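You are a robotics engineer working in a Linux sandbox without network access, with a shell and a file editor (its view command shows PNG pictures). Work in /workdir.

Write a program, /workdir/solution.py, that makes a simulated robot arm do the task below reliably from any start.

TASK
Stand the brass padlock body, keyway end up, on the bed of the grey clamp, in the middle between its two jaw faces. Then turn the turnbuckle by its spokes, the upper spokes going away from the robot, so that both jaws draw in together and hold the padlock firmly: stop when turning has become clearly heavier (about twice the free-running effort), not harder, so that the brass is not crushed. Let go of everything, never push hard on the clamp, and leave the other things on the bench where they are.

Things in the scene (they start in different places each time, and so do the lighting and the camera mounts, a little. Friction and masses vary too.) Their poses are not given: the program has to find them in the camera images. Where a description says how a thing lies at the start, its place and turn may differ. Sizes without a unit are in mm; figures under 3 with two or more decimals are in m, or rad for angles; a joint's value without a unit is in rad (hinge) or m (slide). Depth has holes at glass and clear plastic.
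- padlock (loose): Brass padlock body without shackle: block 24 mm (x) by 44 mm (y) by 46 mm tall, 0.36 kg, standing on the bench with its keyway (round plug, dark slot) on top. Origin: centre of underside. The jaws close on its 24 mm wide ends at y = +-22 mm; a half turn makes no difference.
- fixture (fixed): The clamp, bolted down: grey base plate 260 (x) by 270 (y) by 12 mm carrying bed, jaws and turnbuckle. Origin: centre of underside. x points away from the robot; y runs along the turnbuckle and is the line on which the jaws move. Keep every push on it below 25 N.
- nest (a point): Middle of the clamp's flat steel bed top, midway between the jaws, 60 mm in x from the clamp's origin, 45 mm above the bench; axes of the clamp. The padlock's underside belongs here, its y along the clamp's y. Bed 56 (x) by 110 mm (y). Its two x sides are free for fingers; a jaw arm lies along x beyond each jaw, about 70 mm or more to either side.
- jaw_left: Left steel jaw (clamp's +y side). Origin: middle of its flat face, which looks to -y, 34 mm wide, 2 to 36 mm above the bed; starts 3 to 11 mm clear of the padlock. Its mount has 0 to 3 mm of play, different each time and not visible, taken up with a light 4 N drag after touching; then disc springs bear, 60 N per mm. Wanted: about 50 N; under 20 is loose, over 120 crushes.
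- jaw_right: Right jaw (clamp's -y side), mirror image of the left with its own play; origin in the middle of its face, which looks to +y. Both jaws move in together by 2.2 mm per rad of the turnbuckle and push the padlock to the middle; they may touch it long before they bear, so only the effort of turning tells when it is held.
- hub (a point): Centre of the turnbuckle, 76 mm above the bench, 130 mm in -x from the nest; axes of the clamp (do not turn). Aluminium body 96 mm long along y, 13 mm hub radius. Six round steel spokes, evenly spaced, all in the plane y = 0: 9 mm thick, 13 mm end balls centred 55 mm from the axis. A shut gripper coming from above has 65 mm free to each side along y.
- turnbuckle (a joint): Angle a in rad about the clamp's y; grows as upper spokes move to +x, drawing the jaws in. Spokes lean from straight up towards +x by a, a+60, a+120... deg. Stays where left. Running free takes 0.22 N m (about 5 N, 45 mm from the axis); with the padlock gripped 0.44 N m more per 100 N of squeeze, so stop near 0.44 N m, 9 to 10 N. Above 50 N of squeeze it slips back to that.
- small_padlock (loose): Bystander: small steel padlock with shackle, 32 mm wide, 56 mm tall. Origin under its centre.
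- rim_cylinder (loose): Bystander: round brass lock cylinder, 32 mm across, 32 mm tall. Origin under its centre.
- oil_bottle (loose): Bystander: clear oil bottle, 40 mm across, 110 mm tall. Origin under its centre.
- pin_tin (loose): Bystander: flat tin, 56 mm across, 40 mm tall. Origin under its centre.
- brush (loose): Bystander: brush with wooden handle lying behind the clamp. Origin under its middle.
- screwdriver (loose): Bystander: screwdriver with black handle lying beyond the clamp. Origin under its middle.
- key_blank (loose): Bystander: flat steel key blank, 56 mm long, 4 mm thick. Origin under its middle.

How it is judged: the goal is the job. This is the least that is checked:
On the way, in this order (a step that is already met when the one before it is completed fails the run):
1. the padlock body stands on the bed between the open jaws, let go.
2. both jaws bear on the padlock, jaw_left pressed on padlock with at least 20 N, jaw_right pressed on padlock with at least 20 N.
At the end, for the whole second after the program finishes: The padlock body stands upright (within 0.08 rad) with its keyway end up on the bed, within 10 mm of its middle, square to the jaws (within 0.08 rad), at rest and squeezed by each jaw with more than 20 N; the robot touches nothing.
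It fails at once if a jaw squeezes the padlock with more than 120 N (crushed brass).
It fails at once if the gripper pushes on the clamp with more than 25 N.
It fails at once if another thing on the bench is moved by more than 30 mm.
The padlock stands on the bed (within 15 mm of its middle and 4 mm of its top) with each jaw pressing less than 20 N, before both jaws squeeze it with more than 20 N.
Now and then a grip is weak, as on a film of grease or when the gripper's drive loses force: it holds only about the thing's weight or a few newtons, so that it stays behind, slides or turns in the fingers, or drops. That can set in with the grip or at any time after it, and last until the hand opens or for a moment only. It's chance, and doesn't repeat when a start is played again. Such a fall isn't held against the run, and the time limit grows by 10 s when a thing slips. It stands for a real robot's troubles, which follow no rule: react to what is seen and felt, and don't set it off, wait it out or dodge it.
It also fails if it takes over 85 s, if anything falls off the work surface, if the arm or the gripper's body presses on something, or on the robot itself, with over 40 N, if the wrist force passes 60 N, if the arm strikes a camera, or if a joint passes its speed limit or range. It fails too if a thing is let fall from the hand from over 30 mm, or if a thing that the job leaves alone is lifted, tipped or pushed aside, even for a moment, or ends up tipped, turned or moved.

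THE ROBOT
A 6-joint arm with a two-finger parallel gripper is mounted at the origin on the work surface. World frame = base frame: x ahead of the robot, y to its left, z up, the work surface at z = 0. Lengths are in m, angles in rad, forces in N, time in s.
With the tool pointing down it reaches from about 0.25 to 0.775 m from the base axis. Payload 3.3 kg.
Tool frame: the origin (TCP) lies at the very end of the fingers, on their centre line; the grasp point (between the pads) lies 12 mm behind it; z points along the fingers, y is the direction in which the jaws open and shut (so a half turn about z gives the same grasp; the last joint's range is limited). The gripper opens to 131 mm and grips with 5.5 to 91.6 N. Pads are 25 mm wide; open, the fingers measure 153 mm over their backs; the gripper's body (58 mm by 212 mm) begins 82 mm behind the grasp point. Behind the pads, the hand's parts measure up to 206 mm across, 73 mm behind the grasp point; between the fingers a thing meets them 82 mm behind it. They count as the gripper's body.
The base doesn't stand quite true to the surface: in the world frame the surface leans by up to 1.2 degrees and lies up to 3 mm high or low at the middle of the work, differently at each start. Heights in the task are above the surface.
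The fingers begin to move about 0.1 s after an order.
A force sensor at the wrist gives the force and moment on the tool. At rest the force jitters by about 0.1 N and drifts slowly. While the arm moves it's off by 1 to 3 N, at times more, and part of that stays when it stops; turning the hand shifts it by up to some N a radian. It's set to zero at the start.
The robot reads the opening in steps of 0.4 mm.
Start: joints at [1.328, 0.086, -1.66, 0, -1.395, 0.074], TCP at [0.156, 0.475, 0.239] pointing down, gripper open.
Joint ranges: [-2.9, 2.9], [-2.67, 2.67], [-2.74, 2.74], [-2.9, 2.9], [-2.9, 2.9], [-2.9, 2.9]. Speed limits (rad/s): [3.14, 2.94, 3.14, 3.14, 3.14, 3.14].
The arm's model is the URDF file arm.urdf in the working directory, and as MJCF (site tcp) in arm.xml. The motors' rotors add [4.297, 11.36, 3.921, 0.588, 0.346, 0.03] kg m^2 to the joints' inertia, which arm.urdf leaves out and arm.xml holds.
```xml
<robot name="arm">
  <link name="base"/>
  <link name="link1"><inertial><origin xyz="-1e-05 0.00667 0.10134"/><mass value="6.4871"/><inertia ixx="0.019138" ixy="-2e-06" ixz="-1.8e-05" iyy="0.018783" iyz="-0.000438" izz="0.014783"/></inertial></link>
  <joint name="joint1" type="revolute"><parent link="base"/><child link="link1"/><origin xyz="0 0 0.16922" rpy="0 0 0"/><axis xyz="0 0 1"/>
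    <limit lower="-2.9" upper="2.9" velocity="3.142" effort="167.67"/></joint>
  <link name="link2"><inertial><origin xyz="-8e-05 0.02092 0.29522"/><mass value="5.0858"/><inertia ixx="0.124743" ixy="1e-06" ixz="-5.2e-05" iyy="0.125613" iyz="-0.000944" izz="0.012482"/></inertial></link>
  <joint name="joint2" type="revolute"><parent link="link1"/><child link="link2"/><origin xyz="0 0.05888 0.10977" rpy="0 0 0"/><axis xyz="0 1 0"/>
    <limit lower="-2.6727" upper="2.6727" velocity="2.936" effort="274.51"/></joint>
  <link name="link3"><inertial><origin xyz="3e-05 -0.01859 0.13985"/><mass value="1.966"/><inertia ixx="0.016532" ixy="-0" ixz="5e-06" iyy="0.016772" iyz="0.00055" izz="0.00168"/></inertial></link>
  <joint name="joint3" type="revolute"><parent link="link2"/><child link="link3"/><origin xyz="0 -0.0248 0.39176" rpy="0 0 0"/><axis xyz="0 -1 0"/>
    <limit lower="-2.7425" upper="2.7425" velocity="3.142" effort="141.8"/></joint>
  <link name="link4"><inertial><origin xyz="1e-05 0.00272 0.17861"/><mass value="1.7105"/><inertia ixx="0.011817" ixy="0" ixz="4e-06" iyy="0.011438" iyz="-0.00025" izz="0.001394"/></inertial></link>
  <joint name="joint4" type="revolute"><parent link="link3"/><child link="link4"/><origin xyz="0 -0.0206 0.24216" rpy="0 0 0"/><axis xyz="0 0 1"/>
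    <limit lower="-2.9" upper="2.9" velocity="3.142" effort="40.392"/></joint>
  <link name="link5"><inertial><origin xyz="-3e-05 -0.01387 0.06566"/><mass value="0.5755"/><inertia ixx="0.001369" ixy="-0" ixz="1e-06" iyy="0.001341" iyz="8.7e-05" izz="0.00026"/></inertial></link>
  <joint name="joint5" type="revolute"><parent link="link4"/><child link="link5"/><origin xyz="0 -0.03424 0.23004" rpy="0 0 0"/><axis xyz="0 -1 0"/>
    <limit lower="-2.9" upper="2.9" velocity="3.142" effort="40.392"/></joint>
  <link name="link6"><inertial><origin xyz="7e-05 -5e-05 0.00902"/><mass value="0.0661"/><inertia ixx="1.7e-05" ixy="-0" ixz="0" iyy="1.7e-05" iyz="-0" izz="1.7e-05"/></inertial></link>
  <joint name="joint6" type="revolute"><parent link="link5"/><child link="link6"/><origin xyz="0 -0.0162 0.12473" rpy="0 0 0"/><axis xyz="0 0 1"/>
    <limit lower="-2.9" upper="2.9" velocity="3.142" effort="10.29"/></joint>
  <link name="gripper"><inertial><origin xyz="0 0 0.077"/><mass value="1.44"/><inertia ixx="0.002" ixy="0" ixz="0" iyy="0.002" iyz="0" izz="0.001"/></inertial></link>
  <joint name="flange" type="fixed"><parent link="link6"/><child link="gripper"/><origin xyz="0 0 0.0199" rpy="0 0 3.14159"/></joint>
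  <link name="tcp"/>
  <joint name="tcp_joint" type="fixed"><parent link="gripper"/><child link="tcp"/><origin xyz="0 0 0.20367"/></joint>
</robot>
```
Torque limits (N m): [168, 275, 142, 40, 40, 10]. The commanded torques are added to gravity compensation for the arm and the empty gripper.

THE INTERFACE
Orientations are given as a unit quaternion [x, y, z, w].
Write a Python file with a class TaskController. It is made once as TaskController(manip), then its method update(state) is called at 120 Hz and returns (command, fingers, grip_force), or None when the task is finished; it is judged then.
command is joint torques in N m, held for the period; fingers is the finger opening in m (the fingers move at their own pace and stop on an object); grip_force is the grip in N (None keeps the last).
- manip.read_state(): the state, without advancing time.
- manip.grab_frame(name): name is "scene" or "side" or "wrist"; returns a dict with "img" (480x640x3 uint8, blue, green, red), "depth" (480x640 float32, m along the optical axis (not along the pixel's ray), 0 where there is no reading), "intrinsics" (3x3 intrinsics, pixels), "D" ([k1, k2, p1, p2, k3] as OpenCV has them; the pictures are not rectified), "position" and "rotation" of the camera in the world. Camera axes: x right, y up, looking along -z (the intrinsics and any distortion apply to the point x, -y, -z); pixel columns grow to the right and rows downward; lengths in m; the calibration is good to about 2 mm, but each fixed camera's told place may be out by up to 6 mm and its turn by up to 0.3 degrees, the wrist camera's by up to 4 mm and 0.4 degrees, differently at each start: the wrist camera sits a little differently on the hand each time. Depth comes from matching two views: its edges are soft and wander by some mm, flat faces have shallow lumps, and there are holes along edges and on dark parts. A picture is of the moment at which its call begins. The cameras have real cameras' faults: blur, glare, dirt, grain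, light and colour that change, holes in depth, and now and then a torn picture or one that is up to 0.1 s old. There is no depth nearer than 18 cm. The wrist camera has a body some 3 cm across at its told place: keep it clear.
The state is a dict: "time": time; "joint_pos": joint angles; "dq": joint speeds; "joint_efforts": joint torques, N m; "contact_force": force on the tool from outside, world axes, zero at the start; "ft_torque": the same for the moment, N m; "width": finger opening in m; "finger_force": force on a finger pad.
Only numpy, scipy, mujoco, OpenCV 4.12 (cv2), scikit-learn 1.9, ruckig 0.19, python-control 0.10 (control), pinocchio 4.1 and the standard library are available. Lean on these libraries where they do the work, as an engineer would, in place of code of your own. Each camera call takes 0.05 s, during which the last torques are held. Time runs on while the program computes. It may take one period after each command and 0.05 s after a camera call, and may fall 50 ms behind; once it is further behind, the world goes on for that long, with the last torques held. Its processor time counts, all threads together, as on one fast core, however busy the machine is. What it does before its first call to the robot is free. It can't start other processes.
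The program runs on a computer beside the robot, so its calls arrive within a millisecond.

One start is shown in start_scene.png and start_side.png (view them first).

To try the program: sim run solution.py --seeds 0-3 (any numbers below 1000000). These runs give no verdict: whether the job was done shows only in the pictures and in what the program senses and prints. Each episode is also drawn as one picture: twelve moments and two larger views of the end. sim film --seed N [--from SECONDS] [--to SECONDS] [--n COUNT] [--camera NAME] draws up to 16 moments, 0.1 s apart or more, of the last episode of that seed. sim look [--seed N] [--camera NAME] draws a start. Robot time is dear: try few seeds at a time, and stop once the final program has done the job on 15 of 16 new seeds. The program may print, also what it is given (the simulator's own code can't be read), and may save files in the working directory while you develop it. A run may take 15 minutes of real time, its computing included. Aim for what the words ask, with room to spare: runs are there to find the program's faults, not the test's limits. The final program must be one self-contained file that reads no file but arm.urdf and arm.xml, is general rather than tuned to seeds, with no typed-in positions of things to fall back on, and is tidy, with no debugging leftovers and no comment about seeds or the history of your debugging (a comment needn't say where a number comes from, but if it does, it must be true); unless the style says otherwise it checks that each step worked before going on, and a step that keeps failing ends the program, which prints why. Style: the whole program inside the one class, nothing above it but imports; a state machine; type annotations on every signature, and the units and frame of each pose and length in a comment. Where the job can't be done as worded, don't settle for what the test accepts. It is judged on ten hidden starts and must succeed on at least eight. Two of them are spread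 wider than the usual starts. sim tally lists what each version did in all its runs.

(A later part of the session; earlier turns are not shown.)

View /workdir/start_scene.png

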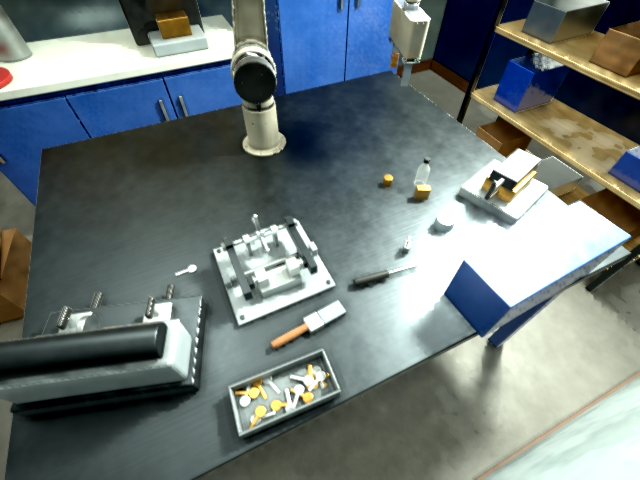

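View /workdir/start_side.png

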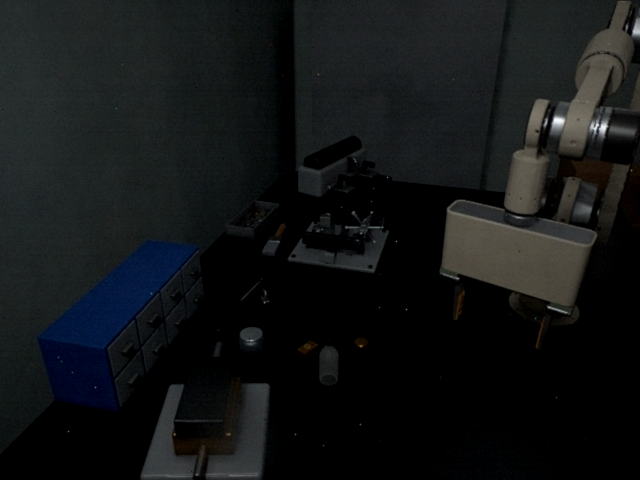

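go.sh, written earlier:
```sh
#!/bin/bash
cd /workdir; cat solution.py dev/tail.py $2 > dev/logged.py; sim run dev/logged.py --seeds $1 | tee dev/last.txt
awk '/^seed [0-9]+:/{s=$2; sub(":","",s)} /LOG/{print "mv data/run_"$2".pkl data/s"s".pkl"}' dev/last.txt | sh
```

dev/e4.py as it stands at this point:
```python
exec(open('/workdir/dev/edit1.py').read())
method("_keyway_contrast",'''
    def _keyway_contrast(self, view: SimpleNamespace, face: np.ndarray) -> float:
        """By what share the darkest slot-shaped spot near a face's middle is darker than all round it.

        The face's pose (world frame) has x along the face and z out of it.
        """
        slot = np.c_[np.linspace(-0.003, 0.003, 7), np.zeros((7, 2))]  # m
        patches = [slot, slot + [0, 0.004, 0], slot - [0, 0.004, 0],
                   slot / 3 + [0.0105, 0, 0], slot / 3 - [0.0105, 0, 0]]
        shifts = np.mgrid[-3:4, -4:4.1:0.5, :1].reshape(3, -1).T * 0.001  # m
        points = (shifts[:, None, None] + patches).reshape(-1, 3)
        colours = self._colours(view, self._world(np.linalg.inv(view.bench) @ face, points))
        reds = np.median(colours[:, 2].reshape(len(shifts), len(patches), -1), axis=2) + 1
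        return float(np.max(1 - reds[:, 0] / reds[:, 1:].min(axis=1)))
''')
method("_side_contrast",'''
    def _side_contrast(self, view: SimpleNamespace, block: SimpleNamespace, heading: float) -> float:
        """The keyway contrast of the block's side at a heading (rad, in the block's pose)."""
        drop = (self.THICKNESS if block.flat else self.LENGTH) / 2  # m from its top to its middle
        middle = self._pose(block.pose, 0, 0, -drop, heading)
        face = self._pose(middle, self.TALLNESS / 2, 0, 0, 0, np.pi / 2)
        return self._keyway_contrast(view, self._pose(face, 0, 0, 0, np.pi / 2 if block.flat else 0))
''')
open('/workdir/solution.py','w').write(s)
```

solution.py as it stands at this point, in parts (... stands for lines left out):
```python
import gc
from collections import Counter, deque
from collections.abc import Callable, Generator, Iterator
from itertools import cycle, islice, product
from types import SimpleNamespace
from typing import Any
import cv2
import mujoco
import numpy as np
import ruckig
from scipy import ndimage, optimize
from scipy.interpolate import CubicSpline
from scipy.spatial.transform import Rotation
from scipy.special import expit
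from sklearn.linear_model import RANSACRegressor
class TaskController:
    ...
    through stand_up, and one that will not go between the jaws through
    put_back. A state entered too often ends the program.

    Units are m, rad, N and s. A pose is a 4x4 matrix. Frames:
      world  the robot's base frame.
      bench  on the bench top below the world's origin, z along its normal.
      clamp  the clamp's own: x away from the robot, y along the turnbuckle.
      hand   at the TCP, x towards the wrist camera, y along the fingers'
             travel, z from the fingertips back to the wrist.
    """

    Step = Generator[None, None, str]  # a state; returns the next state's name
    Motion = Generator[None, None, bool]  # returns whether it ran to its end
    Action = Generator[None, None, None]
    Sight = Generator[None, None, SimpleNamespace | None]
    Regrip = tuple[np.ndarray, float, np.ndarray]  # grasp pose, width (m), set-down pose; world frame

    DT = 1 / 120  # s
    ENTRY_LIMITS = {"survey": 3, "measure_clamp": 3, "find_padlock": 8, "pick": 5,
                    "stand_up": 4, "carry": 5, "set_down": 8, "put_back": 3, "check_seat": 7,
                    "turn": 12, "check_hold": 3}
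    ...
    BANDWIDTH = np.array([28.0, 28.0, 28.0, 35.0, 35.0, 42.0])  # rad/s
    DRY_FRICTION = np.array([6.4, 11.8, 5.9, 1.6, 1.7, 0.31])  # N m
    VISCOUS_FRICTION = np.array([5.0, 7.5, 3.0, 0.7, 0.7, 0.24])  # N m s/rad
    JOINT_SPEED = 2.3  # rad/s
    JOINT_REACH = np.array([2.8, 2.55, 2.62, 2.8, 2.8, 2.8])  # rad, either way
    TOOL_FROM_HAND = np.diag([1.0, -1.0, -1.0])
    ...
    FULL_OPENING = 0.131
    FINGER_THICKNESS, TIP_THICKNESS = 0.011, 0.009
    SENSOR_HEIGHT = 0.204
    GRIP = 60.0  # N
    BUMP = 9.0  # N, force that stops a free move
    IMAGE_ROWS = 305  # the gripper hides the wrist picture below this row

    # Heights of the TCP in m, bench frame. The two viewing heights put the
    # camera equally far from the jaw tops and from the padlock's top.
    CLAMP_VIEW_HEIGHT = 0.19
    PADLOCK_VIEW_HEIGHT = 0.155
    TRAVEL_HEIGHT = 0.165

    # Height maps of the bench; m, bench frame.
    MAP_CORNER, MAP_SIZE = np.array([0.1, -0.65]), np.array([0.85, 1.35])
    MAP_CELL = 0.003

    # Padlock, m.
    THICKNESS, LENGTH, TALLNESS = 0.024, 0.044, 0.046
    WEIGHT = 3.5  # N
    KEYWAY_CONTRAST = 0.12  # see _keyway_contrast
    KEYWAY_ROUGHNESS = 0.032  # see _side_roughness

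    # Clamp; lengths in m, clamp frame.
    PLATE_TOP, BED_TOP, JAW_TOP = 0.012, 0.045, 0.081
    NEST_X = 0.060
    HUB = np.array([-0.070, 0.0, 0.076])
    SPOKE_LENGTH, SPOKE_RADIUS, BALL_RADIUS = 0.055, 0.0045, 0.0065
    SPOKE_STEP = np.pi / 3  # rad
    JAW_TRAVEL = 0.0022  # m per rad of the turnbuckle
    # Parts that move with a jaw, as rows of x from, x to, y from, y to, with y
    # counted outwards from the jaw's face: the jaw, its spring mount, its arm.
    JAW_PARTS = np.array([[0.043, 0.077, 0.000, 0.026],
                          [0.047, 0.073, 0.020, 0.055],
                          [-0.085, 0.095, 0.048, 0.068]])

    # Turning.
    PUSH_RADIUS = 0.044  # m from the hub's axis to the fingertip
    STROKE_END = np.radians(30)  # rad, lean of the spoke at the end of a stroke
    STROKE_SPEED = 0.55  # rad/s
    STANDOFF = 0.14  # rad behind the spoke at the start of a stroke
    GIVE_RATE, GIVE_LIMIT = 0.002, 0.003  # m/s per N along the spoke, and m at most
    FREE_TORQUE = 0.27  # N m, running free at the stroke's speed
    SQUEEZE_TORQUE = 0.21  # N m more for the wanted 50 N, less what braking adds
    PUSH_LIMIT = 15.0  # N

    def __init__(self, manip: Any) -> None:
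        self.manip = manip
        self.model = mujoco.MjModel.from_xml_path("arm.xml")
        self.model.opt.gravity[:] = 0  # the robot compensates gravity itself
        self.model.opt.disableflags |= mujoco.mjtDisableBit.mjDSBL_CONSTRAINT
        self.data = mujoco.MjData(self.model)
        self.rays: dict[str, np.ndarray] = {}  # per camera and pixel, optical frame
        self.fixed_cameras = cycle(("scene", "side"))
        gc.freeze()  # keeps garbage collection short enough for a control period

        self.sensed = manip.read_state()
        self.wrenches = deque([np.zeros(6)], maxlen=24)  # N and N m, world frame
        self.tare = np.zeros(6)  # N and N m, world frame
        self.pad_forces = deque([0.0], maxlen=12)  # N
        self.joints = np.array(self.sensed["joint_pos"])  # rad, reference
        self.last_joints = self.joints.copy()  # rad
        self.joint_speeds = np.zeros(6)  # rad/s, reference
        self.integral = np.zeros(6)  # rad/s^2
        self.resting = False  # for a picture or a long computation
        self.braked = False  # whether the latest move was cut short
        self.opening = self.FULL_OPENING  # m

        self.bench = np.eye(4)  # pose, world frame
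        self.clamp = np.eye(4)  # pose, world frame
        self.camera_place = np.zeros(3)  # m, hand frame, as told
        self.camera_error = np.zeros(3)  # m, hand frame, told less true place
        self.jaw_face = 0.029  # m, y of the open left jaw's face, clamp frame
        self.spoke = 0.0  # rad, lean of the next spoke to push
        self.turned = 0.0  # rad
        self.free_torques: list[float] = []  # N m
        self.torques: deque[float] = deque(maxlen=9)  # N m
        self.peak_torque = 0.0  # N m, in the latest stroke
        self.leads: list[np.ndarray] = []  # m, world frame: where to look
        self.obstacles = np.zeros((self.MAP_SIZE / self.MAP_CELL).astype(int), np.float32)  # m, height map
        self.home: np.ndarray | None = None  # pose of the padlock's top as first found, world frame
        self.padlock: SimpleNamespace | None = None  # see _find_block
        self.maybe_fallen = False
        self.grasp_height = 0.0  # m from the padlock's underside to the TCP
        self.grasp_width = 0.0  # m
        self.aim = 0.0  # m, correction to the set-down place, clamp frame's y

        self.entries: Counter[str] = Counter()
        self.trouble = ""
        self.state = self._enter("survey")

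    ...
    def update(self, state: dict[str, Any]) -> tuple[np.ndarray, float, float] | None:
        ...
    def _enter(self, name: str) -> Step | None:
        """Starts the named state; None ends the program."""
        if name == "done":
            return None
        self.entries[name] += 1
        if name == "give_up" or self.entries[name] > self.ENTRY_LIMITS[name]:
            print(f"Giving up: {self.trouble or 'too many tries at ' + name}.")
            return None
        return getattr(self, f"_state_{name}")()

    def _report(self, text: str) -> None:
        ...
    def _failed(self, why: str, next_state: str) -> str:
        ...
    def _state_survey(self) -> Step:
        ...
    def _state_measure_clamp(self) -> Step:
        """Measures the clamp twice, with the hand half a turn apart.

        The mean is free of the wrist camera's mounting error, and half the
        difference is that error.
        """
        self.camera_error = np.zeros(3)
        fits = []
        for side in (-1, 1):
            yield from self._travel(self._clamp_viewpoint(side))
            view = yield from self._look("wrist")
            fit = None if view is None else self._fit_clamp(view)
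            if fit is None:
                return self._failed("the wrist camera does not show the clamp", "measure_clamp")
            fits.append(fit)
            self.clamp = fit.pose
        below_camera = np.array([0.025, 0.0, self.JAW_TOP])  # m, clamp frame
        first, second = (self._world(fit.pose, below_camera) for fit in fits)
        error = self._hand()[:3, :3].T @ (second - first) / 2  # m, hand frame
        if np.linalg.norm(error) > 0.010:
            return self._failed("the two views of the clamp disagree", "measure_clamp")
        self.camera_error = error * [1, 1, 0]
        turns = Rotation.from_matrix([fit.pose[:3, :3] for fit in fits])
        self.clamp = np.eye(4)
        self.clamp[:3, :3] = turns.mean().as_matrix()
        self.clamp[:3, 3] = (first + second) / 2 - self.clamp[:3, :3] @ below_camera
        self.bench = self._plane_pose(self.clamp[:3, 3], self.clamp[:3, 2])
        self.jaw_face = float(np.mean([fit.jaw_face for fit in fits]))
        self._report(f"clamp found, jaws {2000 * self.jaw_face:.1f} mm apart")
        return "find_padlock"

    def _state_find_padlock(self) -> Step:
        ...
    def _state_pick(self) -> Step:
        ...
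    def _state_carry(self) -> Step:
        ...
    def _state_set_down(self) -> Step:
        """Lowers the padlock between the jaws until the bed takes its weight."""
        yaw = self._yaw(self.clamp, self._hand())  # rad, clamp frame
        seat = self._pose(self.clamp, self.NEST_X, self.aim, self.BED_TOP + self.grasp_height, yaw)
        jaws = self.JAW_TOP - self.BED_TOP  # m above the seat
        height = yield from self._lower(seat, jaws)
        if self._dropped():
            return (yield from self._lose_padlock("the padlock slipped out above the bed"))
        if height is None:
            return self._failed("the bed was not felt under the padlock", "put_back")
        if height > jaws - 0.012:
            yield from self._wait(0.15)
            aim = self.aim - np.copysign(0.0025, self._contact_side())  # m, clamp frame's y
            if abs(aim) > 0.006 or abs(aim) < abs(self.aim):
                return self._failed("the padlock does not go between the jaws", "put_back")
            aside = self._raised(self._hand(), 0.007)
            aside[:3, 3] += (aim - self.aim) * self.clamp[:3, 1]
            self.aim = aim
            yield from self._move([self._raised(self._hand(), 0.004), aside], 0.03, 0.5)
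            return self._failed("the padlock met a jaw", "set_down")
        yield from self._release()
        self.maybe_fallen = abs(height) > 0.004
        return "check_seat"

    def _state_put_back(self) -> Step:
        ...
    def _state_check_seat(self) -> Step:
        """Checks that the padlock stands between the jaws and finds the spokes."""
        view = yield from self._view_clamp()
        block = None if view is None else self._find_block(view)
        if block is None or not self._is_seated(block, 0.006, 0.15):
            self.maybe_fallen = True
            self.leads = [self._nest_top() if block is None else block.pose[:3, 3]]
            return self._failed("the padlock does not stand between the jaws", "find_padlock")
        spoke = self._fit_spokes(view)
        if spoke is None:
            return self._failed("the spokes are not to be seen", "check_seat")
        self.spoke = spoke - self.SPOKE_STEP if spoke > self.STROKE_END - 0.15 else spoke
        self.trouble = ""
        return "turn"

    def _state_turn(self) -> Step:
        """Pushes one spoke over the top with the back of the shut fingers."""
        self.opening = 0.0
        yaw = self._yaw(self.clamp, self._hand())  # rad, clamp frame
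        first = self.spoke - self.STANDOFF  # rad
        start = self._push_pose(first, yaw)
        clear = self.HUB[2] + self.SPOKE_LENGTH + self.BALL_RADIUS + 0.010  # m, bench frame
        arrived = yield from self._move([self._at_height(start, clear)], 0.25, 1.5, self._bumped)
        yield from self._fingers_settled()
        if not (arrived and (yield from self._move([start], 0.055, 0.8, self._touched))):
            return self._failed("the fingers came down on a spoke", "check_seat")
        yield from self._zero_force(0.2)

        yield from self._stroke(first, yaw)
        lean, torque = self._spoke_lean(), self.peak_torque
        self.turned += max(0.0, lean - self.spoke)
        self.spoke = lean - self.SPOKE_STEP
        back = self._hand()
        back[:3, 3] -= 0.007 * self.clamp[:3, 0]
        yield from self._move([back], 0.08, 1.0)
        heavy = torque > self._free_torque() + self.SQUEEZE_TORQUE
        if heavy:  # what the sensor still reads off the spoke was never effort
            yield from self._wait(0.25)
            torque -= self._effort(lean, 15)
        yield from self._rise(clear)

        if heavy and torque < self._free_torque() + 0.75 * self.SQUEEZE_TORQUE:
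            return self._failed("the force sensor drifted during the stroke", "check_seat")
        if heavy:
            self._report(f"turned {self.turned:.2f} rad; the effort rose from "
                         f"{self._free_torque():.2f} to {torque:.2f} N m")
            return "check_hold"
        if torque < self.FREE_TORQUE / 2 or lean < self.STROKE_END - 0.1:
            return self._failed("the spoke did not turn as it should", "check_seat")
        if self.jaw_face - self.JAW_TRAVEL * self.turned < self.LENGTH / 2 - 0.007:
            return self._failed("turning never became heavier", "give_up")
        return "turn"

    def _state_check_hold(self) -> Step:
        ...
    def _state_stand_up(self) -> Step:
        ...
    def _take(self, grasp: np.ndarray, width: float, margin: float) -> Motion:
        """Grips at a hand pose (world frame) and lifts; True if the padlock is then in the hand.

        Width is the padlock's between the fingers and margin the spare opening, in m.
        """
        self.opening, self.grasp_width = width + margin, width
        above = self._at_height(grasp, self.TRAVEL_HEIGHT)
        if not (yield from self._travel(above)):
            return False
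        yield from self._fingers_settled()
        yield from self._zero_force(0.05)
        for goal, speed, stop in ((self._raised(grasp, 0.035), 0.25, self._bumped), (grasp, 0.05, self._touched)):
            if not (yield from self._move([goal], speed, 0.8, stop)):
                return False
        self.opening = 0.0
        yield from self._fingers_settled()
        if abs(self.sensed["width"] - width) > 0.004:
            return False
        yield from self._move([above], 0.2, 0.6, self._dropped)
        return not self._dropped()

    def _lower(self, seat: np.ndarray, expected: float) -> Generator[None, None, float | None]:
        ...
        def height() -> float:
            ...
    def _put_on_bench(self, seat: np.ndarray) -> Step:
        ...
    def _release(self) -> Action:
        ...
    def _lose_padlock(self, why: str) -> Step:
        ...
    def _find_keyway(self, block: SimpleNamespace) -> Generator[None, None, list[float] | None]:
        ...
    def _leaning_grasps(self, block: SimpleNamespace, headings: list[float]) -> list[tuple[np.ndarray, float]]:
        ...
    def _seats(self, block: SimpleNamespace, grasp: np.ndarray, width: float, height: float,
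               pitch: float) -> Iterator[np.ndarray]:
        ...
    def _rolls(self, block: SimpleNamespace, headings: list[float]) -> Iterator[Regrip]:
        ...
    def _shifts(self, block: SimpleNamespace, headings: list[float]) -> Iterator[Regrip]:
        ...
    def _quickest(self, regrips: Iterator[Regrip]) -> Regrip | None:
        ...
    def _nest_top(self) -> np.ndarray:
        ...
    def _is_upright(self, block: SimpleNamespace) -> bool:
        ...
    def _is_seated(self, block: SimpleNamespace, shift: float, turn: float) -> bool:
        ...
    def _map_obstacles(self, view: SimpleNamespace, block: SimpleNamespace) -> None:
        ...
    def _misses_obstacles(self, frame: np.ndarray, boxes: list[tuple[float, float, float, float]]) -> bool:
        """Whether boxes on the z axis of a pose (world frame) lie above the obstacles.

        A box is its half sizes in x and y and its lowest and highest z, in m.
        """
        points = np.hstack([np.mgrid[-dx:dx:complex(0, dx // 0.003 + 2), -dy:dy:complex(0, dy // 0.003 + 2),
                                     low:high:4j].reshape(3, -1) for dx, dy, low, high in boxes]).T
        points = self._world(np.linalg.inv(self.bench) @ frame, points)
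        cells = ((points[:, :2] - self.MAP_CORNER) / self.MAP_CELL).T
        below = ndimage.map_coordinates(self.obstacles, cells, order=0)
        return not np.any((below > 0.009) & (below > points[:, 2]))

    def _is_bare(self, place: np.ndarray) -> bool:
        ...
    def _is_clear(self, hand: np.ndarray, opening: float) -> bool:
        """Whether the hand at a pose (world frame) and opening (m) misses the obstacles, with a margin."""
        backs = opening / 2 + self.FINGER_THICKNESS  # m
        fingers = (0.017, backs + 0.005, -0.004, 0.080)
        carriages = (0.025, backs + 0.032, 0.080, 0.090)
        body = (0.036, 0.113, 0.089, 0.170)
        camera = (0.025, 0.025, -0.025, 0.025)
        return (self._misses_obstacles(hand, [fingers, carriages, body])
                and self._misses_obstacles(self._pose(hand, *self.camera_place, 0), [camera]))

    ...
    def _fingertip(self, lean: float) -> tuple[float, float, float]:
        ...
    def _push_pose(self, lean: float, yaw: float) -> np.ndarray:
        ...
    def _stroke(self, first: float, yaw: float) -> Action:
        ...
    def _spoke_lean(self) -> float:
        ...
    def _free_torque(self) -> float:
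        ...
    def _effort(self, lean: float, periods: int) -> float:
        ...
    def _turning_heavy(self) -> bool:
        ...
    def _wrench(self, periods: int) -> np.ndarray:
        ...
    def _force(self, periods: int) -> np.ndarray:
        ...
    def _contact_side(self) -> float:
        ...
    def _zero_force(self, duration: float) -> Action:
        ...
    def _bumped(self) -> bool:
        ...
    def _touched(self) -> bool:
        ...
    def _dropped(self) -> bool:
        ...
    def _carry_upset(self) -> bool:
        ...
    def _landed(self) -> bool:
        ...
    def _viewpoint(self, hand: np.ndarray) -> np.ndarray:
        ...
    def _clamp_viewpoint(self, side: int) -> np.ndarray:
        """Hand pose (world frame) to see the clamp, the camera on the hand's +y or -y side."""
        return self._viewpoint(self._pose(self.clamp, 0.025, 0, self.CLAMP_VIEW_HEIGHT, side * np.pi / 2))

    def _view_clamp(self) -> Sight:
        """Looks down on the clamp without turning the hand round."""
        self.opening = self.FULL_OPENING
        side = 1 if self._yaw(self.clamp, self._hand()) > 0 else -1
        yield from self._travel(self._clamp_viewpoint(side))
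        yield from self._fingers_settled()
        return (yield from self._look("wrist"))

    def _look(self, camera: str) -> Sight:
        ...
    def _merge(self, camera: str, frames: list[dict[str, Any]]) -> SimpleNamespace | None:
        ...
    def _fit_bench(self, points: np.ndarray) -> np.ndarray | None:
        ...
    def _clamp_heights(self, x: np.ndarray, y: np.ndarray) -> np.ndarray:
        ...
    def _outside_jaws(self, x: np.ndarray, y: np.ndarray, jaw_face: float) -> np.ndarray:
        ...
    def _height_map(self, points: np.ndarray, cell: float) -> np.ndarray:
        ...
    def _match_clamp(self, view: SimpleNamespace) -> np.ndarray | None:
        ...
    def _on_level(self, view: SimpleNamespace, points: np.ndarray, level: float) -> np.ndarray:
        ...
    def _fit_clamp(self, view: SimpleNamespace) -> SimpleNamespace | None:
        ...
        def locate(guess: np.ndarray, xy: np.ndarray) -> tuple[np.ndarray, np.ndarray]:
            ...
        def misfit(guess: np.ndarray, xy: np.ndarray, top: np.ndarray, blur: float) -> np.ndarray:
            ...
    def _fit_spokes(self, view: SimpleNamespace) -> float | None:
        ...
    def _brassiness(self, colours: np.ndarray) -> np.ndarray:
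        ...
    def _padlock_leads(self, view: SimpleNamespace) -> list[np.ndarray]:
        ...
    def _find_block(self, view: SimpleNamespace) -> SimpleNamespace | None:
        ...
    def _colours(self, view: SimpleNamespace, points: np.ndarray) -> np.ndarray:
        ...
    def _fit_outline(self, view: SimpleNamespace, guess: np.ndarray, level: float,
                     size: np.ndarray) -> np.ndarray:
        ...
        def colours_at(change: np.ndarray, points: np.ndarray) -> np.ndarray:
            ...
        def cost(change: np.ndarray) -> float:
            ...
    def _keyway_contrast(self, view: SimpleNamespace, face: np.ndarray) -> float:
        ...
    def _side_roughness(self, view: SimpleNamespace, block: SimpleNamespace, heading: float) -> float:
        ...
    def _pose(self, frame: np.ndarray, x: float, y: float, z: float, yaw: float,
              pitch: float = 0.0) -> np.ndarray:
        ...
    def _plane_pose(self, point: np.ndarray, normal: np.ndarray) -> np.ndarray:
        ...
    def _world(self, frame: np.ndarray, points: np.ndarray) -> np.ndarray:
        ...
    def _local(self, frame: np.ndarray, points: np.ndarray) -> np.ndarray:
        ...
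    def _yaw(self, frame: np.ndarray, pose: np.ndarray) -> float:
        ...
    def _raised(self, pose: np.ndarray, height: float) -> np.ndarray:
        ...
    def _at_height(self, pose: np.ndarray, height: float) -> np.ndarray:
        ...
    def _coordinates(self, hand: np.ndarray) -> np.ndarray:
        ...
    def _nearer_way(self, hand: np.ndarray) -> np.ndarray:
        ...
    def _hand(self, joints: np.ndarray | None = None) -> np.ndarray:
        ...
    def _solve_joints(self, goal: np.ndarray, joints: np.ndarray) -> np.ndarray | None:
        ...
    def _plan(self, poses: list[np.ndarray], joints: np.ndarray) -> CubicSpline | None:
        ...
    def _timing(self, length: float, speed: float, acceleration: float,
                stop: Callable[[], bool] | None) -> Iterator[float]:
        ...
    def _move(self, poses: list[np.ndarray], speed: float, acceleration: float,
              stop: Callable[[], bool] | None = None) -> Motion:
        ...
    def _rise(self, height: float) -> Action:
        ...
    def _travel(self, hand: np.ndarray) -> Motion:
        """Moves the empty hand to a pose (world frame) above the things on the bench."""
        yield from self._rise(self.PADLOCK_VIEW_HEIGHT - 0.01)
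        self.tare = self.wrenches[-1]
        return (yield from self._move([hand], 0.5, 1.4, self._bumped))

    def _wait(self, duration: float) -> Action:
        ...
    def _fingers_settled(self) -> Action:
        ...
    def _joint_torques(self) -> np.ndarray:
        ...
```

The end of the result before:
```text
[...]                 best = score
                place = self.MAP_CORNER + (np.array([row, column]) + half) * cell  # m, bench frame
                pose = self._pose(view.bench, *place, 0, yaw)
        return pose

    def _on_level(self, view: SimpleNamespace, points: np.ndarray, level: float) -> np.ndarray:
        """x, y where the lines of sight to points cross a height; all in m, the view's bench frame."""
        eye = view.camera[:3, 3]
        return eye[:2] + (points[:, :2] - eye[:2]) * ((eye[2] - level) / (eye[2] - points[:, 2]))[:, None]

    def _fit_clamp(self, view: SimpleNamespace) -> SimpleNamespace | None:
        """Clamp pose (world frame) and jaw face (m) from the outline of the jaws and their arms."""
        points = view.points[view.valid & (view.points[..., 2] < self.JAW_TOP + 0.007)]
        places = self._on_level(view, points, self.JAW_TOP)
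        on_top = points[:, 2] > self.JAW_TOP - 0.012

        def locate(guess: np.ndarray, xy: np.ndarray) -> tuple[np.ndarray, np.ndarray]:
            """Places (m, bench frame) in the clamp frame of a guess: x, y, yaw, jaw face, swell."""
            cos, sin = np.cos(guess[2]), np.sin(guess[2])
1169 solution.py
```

```bash
cd /workdir; cat > dev/e9.py <<'E'
exec(open('/workdir/dev/edit1.py').read())
rep('''        """Looks down on the clamp without turning the hand round."""
''','''        """Looks down on the clamp without turning the hand round."""
        yield from self._rise(self.SPOKE_CLEARANCE)
''')
rep("    TRAVEL_HEIGHT = 0.165\n","    TRAVEL_HEIGHT = 0.165\n    SPOKE_CLEARANCE = 0.148\n")
rep("        clear = self.HUB[2] + self.SPOKE_LENGTH + self.BALL_RADIUS + 0.010  # m, bench frame\n","")
rep("[self._at_height(start, clear)]","[self._at_height(start, self.SPOKE_CLEARANCE)]")
rep("self._rise(clear)","self._rise(self.SPOKE_CLEARANCE)")
rep("self._rise(self.PADLOCK_VIEW_HEIGHT - 0.01)","self._rise(self.SPOKE_CLEARANCE)")
rep("    NEST_X = 0.060\n","    NEST_X = 0.060\n    VIEW_X = 0.025  # where the camera stands over the clamp\n")
rep("np.array([0.025, 0.0, self.JAW_TOP])","np.array([self.VIEW_X, 0.0, self.JAW_TOP])")
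rep('''to see the clamp, the camera on the hand's +y or -y side."""
        return self._viewpoint(self._pose(self.clamp, 0.025, 0, self.CLAMP_VIEW_HEIGHT, side * np.pi / 2))''','''to see the clamp, the hand's x along the clamp's +y or -y."""
        return self._viewpoint(self._pose(self.clamp, self.VIEW_X, 0, self.CLAMP_VIEW_HEIGHT, side * np.pi / 2))''')
rep('''            if fit is None:
''','''            if fit is None:
                rough = None if view is None else self._match_clamp(view)
                self.clamp = self.clamp if rough is None else rough
''')
rep("FREE_TORQUE = 0.27 ","FREE_TORQUE = 0.25 ")
rep('''        if name == "give_up" or self.entries[name] > self.ENTRY_LIMITS[name]:
            print(f"Giving up: {self.trouble or 'too many tries at ' + name}.")
            return None
''','''        if name == "give_up":
            print(f"Giving up: {self.trouble}.")
            return None
        if self.entries[name] > self.ENTRY_LIMITS[name]:
            print(f"Giving up after too many tries at {name}; the last trouble: {self.trouble}.")
            return None
''')
rep('''        self.trouble = ""
        return "turn"''','''        return "turn"''')
rep('''        self.trouble = ""
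''','''        self.trouble = "none"
''')
rep('''        points = np.hstack([np.mgrid[-dx:dx:complex(0, dx // 0.003 + 2), -dy:dy:complex(0, dy // 0.003 + 2),
                                     low:high:4j].reshape(3, -1) for dx, dy, low, high in boxes]).T
        points = self._world(np.linalg.inv(self.bench) @ frame, points)
''','''        grids = [np.meshgrid(np.linspace(-dx, dx, int(dx / self.MAP_CELL) + 2),
                             np.linspace(-dy, dy, int(dy / self.MAP_CELL) + 2), np.linspace(low, high, 4))
                 for dx, dy, low, high in boxes]
        points = np.hstack([np.reshape(grid, (3, -1)) for grid in grids]).T  # m, the pose's frame
        points = self._world(np.linalg.inv(self.bench) @ frame, points)  # m, bench frame
''')
rep("        fingers = (0.017,","        # Boxes in m, hand frame; the camera's about its own place.\n        fingers = (0.017,")
rep("        start = self._push_pose(first, yaw)\n","        start = self._push_pose(first, yaw)  # world frame\n")
rep("        back = self._hand()\n","        back = self._hand()  # world frame\n")
rep("            aside = self._raised(self._hand(), 0.007)\n","            aside = self._raised(self._hand(), 0.007)  # world frame\n")
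rep("        above = self._at_height(grasp, self.TRAVEL_HEIGHT)\n","        above = self._at_height(grasp, self.TRAVEL_HEIGHT)  # world frame\n")
rep("      hand   at the TCP, x towards the wrist camera, y along the fingers'\n             travel, z from the fingertips back to the wrist.\n","      hand   at the TCP, x towards the wrist camera, y along the fingers'\n             travel, z from the fingertips back to the wrist.\n    A pose is in the world frame unless its comment names another.\n")
open('/workdir/solution.py','w').write(s)
E
python dev/e9.py; dev/go.sh 6 dev/m1.py; sed -n 838,1185p solution.py
```

```text
seed 6: ran (23.46 s, 0.28 s of it while the program computed)
  peaks (forces smoothed over 0.04 s; joint_speed as a share of its limit): {'wrist_N': 5.27, 'joint_speed': 0.73}
  printed:
    LOG 19396468_14936
      5.0 s: clamp found, jaws 53.0 mm apart
       side moment -0.188 [-0.3  0.8  5.8] 0.0
     16.2 s: the padlock met a jaw
       block in clamp [ 0.9 -5.5 -0.3] 0.3 key 0.47 err [-0.9 -0.8  0. ] spoke -0.5006159026686469 0.0
        survey@0.0 measure_clamp@0.3 find_padlock@5.0 pick@6.8 carry@10.7 set_down@13.2 set_down@16.2 check_seat@21.1 turn@22.0 done@22.0
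seed 6 drawn, picture: /workdir/pics/film_29_6.png
1 run
        def locate(guess: np.ndarray, xy: np.ndarray) -> tuple[np.ndarray, np.ndarray]:
            """Places (m, bench frame) in the clamp frame of a guess: x, y, yaw, jaw face, swell."""
            cos, sin = np.cos(guess[2]), np.sin(guess[2])
            dx, dy = xy[:, 0] - guess[0], xy[:, 1] - guess[1]
            return cos * dx + sin * dy, cos * dy - sin * dx

        def misfit(guess: np.ndarray, xy: np.ndarray, top: np.ndarray, blur: float) -> np.ndarray:
            """How far the guessed outline, softened by a blur (m), is from what was seen."""
            return expit((guess[4] - self._outside_jaws(*locate(guess, xy), guess[3])) / blur) - top

        guess = np.array([*self._local(view.bench, self.clamp[:3, 3])[:2],
                          self._yaw(view.bench, self.clamp), self.jaw_face, 0.0])
        for band, blur, stride in ((0.030, 0.004, 13), (0.010, 0.0015, 5), (0.005, 0.0008, 1)):
            x, y = locate(guess, places)
            near = np.flatnonzero((np.abs(self._outside_jaws(x, y, guess[3])) < band) & (x > -0.045))[::stride]
            if len(near) < 200:
                return None
            fit = optimize.least_squares(misfit, guess, args=(places[near], on_top[near], blur),
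                                         x_scale=[1, 1, 10, 1, 1], ftol=1e-4, max_nfev=15)
            guess = fit.x
        if np.mean(np.abs(fit.fun) > 0.5) > 0.2 or not 0.02 < guess[3] < 0.04:
            return None
        return SimpleNamespace(pose=self._pose(view.bench, guess[0], guess[1], 0, guess[2]),
                               jaw_face=guess[3])

    def _fit_spokes(self, view: SimpleNamespace) -> float | None:
        """Lean (rad, within 30 degrees of upright) of the uppermost spoke."""
        to_clamp = np.linalg.inv(self.clamp) @ view.bench
        points = view.points[view.valid & (view.points[..., 2] > self.HUB[2] - 0.005)]
        x, y, z = (self._world(to_clamp, points) - self.HUB).T  # m from the hub
        radius = np.hypot(x, z)
        on_spokes = (np.abs(y) < 0.008) & (radius > 0.028) & (radius < 0.063)
        if np.count_nonzero(on_spokes) < 40:
            return None
        # The camera sees the near side of each spoke; its axis lies further along the line of sight.
        seen = np.c_[x, y, z][on_spokes]
        sight = seen - (self._world(to_clamp, view.camera[:3, 3]) - self.HUB)
        axis = seen + 0.8 * self.SPOKE_RADIUS * sight / np.linalg.norm(sight, axis=1, keepdims=True)
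        phase = np.mean(np.exp(6j * np.arctan2(axis[:, 0], axis[:, 2])))
        return float(np.angle(phase) / 6) if abs(phase) > 0.4 else None

    def _brassiness(self, colours: np.ndarray) -> np.ndarray:
        """About 0 for greys and 0.3 for brass, and halfway where glare hides the colour (blue, green, red)."""
        warmth = (colours[..., 2] - colours[..., 0]) / (colours.sum(axis=-1) + 20)
        return np.where(colours[..., 2] > 245, np.maximum(warmth, 0.14), warmth)

    def _padlock_leads(self, view: SimpleNamespace) -> list[np.ndarray]:
        """Places (m, world frame) of small things beside the clamp, the most padlock-like first."""
        height = view.points[..., 2]
        count, labels, stats, _ = cv2.connectedComponentsWithStats(
            (view.valid & (height > 0.017) & (height < 0.15)).astype(np.uint8))
        ranked = []
        for label in range(1, count):
            left, top, width, rows, area = stats[label]
            if not 25 < area < 900:
                continue
            box = np.s_[top:top + rows, left:left + width]
            points = view.points[box][labels[box] == label]
            tallness = np.percentile(points[:, 2], 90)
            place = np.median(points[points[:, 2] > tallness - 0.008], axis=0)
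            in_clamp = self._local(self.clamp, self._world(view.bench, place))
            if not 0.25 < np.hypot(*place[:2]) < 0.8 or np.all(np.abs(in_clamp[:2]) < 0.135):
                continue
            brass = np.percentile(self._brassiness(view.image[box][labels[box] == label]), 70)
            expected = [self.TALLNESS, self.THICKNESS] if self.maybe_fallen else [self.TALLNESS]  # m
            score = min(brass, 0.15) / 0.05 - np.abs(tallness - expected).min() / 0.008
            ranked.append((score, *self._world(view.bench, np.append(place[:2], self.TALLNESS))))
        return [np.array(lead[1:]) for lead in sorted(ranked, reverse=True)[:4]]

    def _find_block(self, view: SimpleNamespace) -> SimpleNamespace | None:
        """Finds the padlock, standing or fallen, on the bench, the base plate or the bed.

        The result has: pose, of the middle of its top face with x along the longer
        side (world frame); size, of that face (m); tallness (m); flat, whether it
        lies on a broad face; keyway_up; off_axis, how far it is from straight below
        the camera (m).
        """
        best, found = 0.0, None
        for support in (0.0, self.PLATE_TOP, self.BED_TOP):
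            for tallness, size in ((self.TALLNESS, (self.LENGTH, self.THICKNESS)),
                                   (self.THICKNESS, (self.TALLNESS, self.LENGTH))):
                level = support + tallness
                mask = (view.valid & (np.abs(view.points[..., 2] - level) < 0.005)).astype(np.uint8)
                mask = cv2.morphologyEx(mask, cv2.MORPH_OPEN, np.ones((3, 3)))
                count, labels, stats, _ = cv2.connectedComponentsWithStats(mask)
                for label in range(1, count):
                    left, top, width, rows, area = stats[label]
                    if not 200 < area < 4000:
                        continue
                    box = np.s_[top:top + rows, left:left + width]
                    points = view.points[box][labels[box] == label]
                    centre, sides, degrees = cv2.minAreaRect(points[:, :2] * 1000)
                    misfit = np.abs(np.sort(sides)[::-1] / 1000 - size).max()  # m
                    brass = np.median(self._brassiness(view.image[box][labels[box] == label]))
                    score = 1 - misfit / 0.008 + min(brass - 0.15, 0.05) / 0.1
                    if misfit < 0.008 and score > best:
                        yaw = np.radians(degrees) + (np.pi / 2 if sides[0] < sides[1] else 0)
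                        best = score
                        found = (np.array([centre[0] / 1000, centre[1] / 1000, yaw]),
                                 float(np.median(points[:, 2])), np.array(size), tallness)
        if found is None:
            return None
        guess, level, size, tallness = found
        x, y, yaw = self._fit_outline(view, guess, level, size)
        pose = self._pose(view.bench, x, y, level, yaw)
        return SimpleNamespace(pose=pose, size=size, tallness=tallness, flat=tallness == self.THICKNESS,
                               keyway_up=self._keyway_contrast(view, pose) > self.KEYWAY_CONTRAST,
                               off_axis=np.hypot(x - view.camera[0, 3], y - view.camera[1, 3]))

    def _colours(self, view: SimpleNamespace, points: np.ndarray) -> np.ndarray:
        """Blue, green and red that the view shows at points (m, its bench frame)."""
        pixels, _ = cv2.projectPoints(self._local(view.camera, points), np.zeros(3), np.zeros(3),
                                      view.intrinsics, view.distortion)
        return np.stack([ndimage.map_coordinates(view.image[..., channel], pixels[:, 0, ::-1].T, order=1)
                         for channel in range(3)], axis=-1)

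    def _fit_outline(self, view: SimpleNamespace, guess: np.ndarray, level: float,
                     size: np.ndarray) -> np.ndarray:
        """Moves a rectangle (x, y, yaw at a level; m, bench frame) onto the face's colour edges."""
        along = np.linspace(-0.8, 0.8, 9)
        edge = np.vstack([np.c_[along, np.full(9, side)][:, ::order] for side in (-1, 1) for order in (1, -1)])
        normal = np.trunc(edge)
        ring = np.vstack([edge * size / 2 + normal * step for step in (-0.0018, -0.0006, 0.0006, 0.0018)])
        ring = np.c_[ring, np.zeros(len(ring))]  # m, about the face's middle
        scale = np.array([0.001, 0.001, 0.04])  # m, m, rad

        def colours_at(change: np.ndarray, points: np.ndarray) -> np.ndarray:
            """Warmth and brightness at points (m) about the middle of the changed rectangle."""
            x, y, yaw = guess + change * scale
            colours = self._colours(view, self._world(self._pose(np.eye(4), x, y, level, yaw), points))
            return colours @ np.array([[-1.0, 0.0, 1.0], [0.1, 0.1, 0.1]]).T

        def cost(change: np.ndarray) -> float:
            """Low where the face's colour ends at the changed rectangle; stays put where nothing shows."""
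            inside, outside = np.split(np.linalg.norm(colours_at(change, ring) - face_colour, axis=1), 2)
            return float(inside.mean() - outside.mean() + 0.1 * change @ change)

        face_colour = np.median(colours_at(np.zeros(3), 0.7 * ring), axis=0)
        fit = optimize.minimize(cost, np.zeros(3), method="Nelder-Mead", bounds=[(-4, 4)] * 3, options={
            "initial_simplex": np.vstack([np.zeros(3), np.eye(3)]), "xatol": 0.05, "fatol": 0.1})
        return guess + fit.x * scale

    def _keyway_contrast(self, view: SimpleNamespace, face: np.ndarray) -> float:
        """By what share the darkest slot-shaped spot near a face's middle is darker than all round it.

        The face's pose (world frame) has x along the face and z out of it.
        """
        slot = np.c_[np.linspace(-0.003, 0.003, 7), np.zeros((7, 2))]  # m
        patches = [slot, slot + [0, 0.004, 0], slot - [0, 0.004, 0],
                   slot / 3 + [0.0105, 0, 0], slot / 3 - [0.0105, 0, 0]]
        shifts = np.mgrid[-3:4, -4:4.1:0.5, :1].reshape(3, -1).T * 0.001  # m
        points = (shifts[:, None, None] + patches).reshape(-1, 3)
        colours = self._colours(view, self._world(np.linalg.inv(view.bench) @ face, points))
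        reds = np.median(colours[:, 2].reshape(len(shifts), len(patches), -1), axis=2) + 1
        return float(np.max(1 - reds[:, 0] / reds[:, 1:].min(axis=1)))

    def _side_roughness(self, view: SimpleNamespace, block: SimpleNamespace, heading: float) -> float:
        """How mottled the middle of the block's side at a heading (rad, in the block's pose) looks.

        Seen from aslant the slot is too thin to make out, but the plug mottles its
        side, while a plain side shades evenly.
        """
        along, across = np.mgrid[-12:13, -3:4].reshape(2, -1) * 0.001  # m
        y, z = (along, across - self.THICKNESS / 2) if block.flat else (across, along - self.LENGTH / 2)
        side = np.linalg.inv(view.bench) @ self._pose(block.pose, 0, 0, 0, heading)
        points = self._world(side, np.c_[np.full_like(y, self.TALLNESS / 2), y, z])
        shades = self._colours(view, points).sum(axis=1).reshape(25, 7)
        even = np.vander(np.arange(25), 3) @ np.polyfit(np.arange(25), shades, 2)
        return float(np.std(shades - even) / (shades.mean() + 1))

    # --------------------------------------------------------------------- frames

    def _pose(self, frame: np.ndarray, x: float, y: float, z: float, yaw: float,
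              pitch: float = 0.0) -> np.ndarray:
        """World pose of a place (m), yaw and pitch (rad) that are given in a frame."""
        local = np.eye(4)
        local[:3, :3] = Rotation.from_euler("ZY", [yaw, pitch]).as_matrix()
        local[:3, 3] = x, y, z
        return frame @ local

    def _plane_pose(self, point: np.ndarray, normal: np.ndarray) -> np.ndarray:
        """Bench pose (world frame) for a plane through a point (m, world frame)."""
        pose = np.eye(4)
        pose[:3, :3] = Rotation.align_vectors([normal], [[0, 0, 1]])[0].as_matrix()
        pose[2, 3] = point @ normal / normal[2]
        return pose

    def _world(self, frame: np.ndarray, points: np.ndarray) -> np.ndarray:
        """Points (m) from a frame into the frame its pose is given in."""
        return points @ frame[:3, :3].T + frame[:3, 3]

    def _local(self, frame: np.ndarray, points: np.ndarray) -> np.ndarray:
        """Points (m) into a frame from the frame its pose is given in."""
        return (points - frame[:3, 3]) @ frame[:3, :3]

    def _yaw(self, frame: np.ndarray, pose: np.ndarray) -> float:
        """Heading (rad) in a frame of a pose's x axis; both in the world frame."""
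        axis = frame[:3, :3].T @ pose[:3, 0]
        return float(np.arctan2(axis[1], axis[0]))

    def _raised(self, pose: np.ndarray, height: float) -> np.ndarray:
        """A pose (world frame) moved up from the bench by a height (m)."""
        pose = pose.copy()
        pose[:3, 3] += height * self.bench[:3, 2]
        return pose

    def _at_height(self, pose: np.ndarray, height: float) -> np.ndarray:
        """A pose (world frame) moved up or down to a height (m, bench frame)."""
        return self._raised(pose, height - self._local(self.bench, pose[:3, 3])[2])

    def _coordinates(self, hand: np.ndarray) -> np.ndarray:
        """x, y, z (m), yaw, pitch, roll (rad) of a hand pose, world frame.

        The yaw is kept within half a turn of the arm's heading, as the last joint is.
        """
        yaw, pitch, roll = Rotation.from_matrix(hand[:3, :3]).as_euler("ZYX")
        heading = np.arctan2(hand[1, 3], hand[0, 3])
        return np.array([*hand[:3, 3], heading + (yaw - heading + np.pi) % (2 * np.pi) - np.pi, pitch, roll])

    def _nearer_way(self, hand: np.ndarray) -> np.ndarray:
        """A hand pose (world frame) or its half-turned twin, whichever suits the last joint better."""
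        now = self._coordinates(self._hand())[3]
        twins = [hand, self._pose(hand, 0, 0, 0, np.pi)]
        yaws = np.array([self._coordinates(twin)[3] for twin in twins])
        strained = np.abs(yaws - np.arctan2(hand[1, 3], hand[0, 3])) > 2.3
        return twins[np.argmin(np.abs(yaws - now) + 10 * strained)]

    # --------------------------------------------------------------------- moving

    def _hand(self, joints: np.ndarray | None = None) -> np.ndarray:
        """Hand pose (world frame) at joint angles (rad), by default the reference's."""
        self.data.qpos[:] = self.joints if joints is None else joints
        mujoco.mj_kinematics(self.model, self.data)
        pose = np.eye(4)
        pose[:3, :3] = self.data.site_xmat[0].reshape(3, 3) @ self.TOOL_FROM_HAND
        pose[:3, 3] = self.data.site_xpos[0]
        return pose

    def _solve_joints(self, goal: np.ndarray, joints: np.ndarray) -> np.ndarray | None:
        """Joint angles (rad) near the given ones for hand coordinates (see _coordinates)."""
        rotation = Rotation.from_euler("ZYX", goal[3:]).as_matrix()
        jacobian = np.zeros((6, 6))
        for _ in range(12):
            hand = self._hand(joints)
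            error = np.append(goal[:3] - hand[:3, 3], Rotation.from_matrix(rotation @ hand[:3, :3].T).as_rotvec())
            if np.abs(error).max() < 1e-7:
                return joints if np.all(np.abs(joints) < self.JOINT_REACH) else None
            mujoco.mj_comPos(self.model, self.data)
            mujoco.mj_jacSite(self.model, self.data, jacobian[:3], jacobian[3:], 0)
            joints = joints + np.linalg.solve(jacobian, error)
        return None

    def _plan(self, poses: list[np.ndarray], joints: np.ndarray) -> CubicSpline | None:
        """Joint path (rad) over path length (m) from joint angles through hand poses (world frame).

        A radian of turn counts as 0.15 m of length. None if the path is out of reach.
        """
        corners = np.array([self._coordinates(pose) for pose in [self._hand(joints), *poses]])
        legs = np.linalg.norm(np.diff(corners, axis=0) * [1, 1, 1, 0.15, 0.15, 0.15], axis=1)
        marks = np.append(0, np.cumsum(legs + 1e-6))
        lengths = np.linspace(0, marks[-1], max(2 * len(poses), int(marks[-1] / 0.03)) + 2)
        knots = []
        for goal in np.transpose([np.interp(lengths, marks, column) for column in corners.T]):
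            joints = self._solve_joints(goal, joints)
            if joints is None:
                return None
            knots.append(joints)
        return CubicSpline(lengths, knots)

    def _timing(self, length: float, speed: float, acceleration: float,
                stop: Callable[[], bool] | None) -> Iterator[float]:
        """Distance (m) along a path for each period, in m/s and m/s^2; brakes early if stop says so."""
        order, output = ruckig.InputParameter(1), ruckig.OutputParameter(1)
        order.target_position, order.max_velocity = [length], [speed]
        order.max_acceleration, order.max_jerk = [acceleration], [12 * acceleration]
        timing, result = ruckig.Ruckig(1, self.DT), ruckig.Result.Working
        self.braked = False
        while result == ruckig.Result.Working:
            if not self.braked and stop is not None and stop():
                self.braked = True
                order.control_interface = ruckig.ControlInterface.Velocity
                order.max_acceleration, order.max_jerk = [2.0], [80.0]
            result = timing.update(order, output)
            output.pass_to_input(order)
            yield output.new_position[0]

    def _move(self, poses: list[np.ndarray], speed: float, acceleration: float,
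              stop: Callable[[], bool] | None = None) -> Motion:
        """Moves through hand poses (world frame) in m/s and m/s^2, braking early if stop says so."""
        path = self._plan(poses, self.joints)
        if path is None:
            self._report("a pose is out of the arm's reach")
            self.braked = False
            return False
        speed = min(speed, self.JOINT_SPEED / max(np.abs(path(path.x, 1)).max(), 1e-3))
        for distance in self._timing(path.x[-1], speed, acceleration, stop):
            self.joints = path(distance)
            yield
        return not self.braked

    def _rise(self, height: float) -> Action:
        """Raises the TCP straight up to at least a height (m, bench frame)."""
        rise = height - self._local(self.bench, self._hand()[:3, 3])[2]
        if rise > 0.003:
            yield from self._move([self._raised(self._hand(), rise)], 0.25, 1.5)

    def _travel(self, hand: np.ndarray) -> Motion:
        """Moves the empty hand to a pose (world frame) above the things on the bench."""
        yield from self._rise(self.SPOKE_CLEARANCE)
        self.tare = self.wrenches[-1]
        return (yield from self._move([hand], 0.5, 1.4, self._bumped))

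    def _wait(self, duration: float) -> Action:
        for _ in range(round(duration / self.DT)):
            yield

    def _fingers_settled(self) -> Action:
        """Waits until the fingers are at the ordered opening or have stopped on something."""
        widths: deque[float] = deque(maxlen=24)
        for _ in range(round(1.5 / self.DT)):
            widths.append(self.sensed["width"])
            if abs(widths[-1] - self.opening) < 0.0015 or (len(widths) == 24 and np.ptp(widths) < 0.0009):
                return
            yield

    def _joint_torques(self) -> np.ndarray:
        """Computed-torque tracking of the reference; while resting, friction alone holds the arm."""
        speeds = (self.joints - self.last_joints) / self.DT
        accelerations = (speeds - self.joint_speeds) / self.DT
        error = self.last_joints - self.sensed["joint_pos"]
        speed_error = (speeds + self.joint_speeds) / 2 - self.sensed["dq"]
        self.last_joints, self.joint_speeds = self.joints, speeds
        if self.resting:
            self.integral[:] = 0
            return np.zeros(6)
        self.integral = np.clip(self.integral + 5 * self.BANDWIDTH ** 2 * error * self.DT, -8, 8)
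        self.data.qpos[:], self.data.qvel[:] = self.sensed["joint_pos"], speeds
        self.data.qacc[:] = (accelerations + self.BANDWIDTH ** 2 * error
                             + 1.6 * self.BANDWIDTH * speed_error + self.integral)
        mujoco.mj_inverse(self.model, self.data)
        return (self.data.qfrc_inverse + self.DRY_FRICTION * np.tanh(speeds / 0.003)
                + self.VISCOUS_FRICTION * speeds)
```

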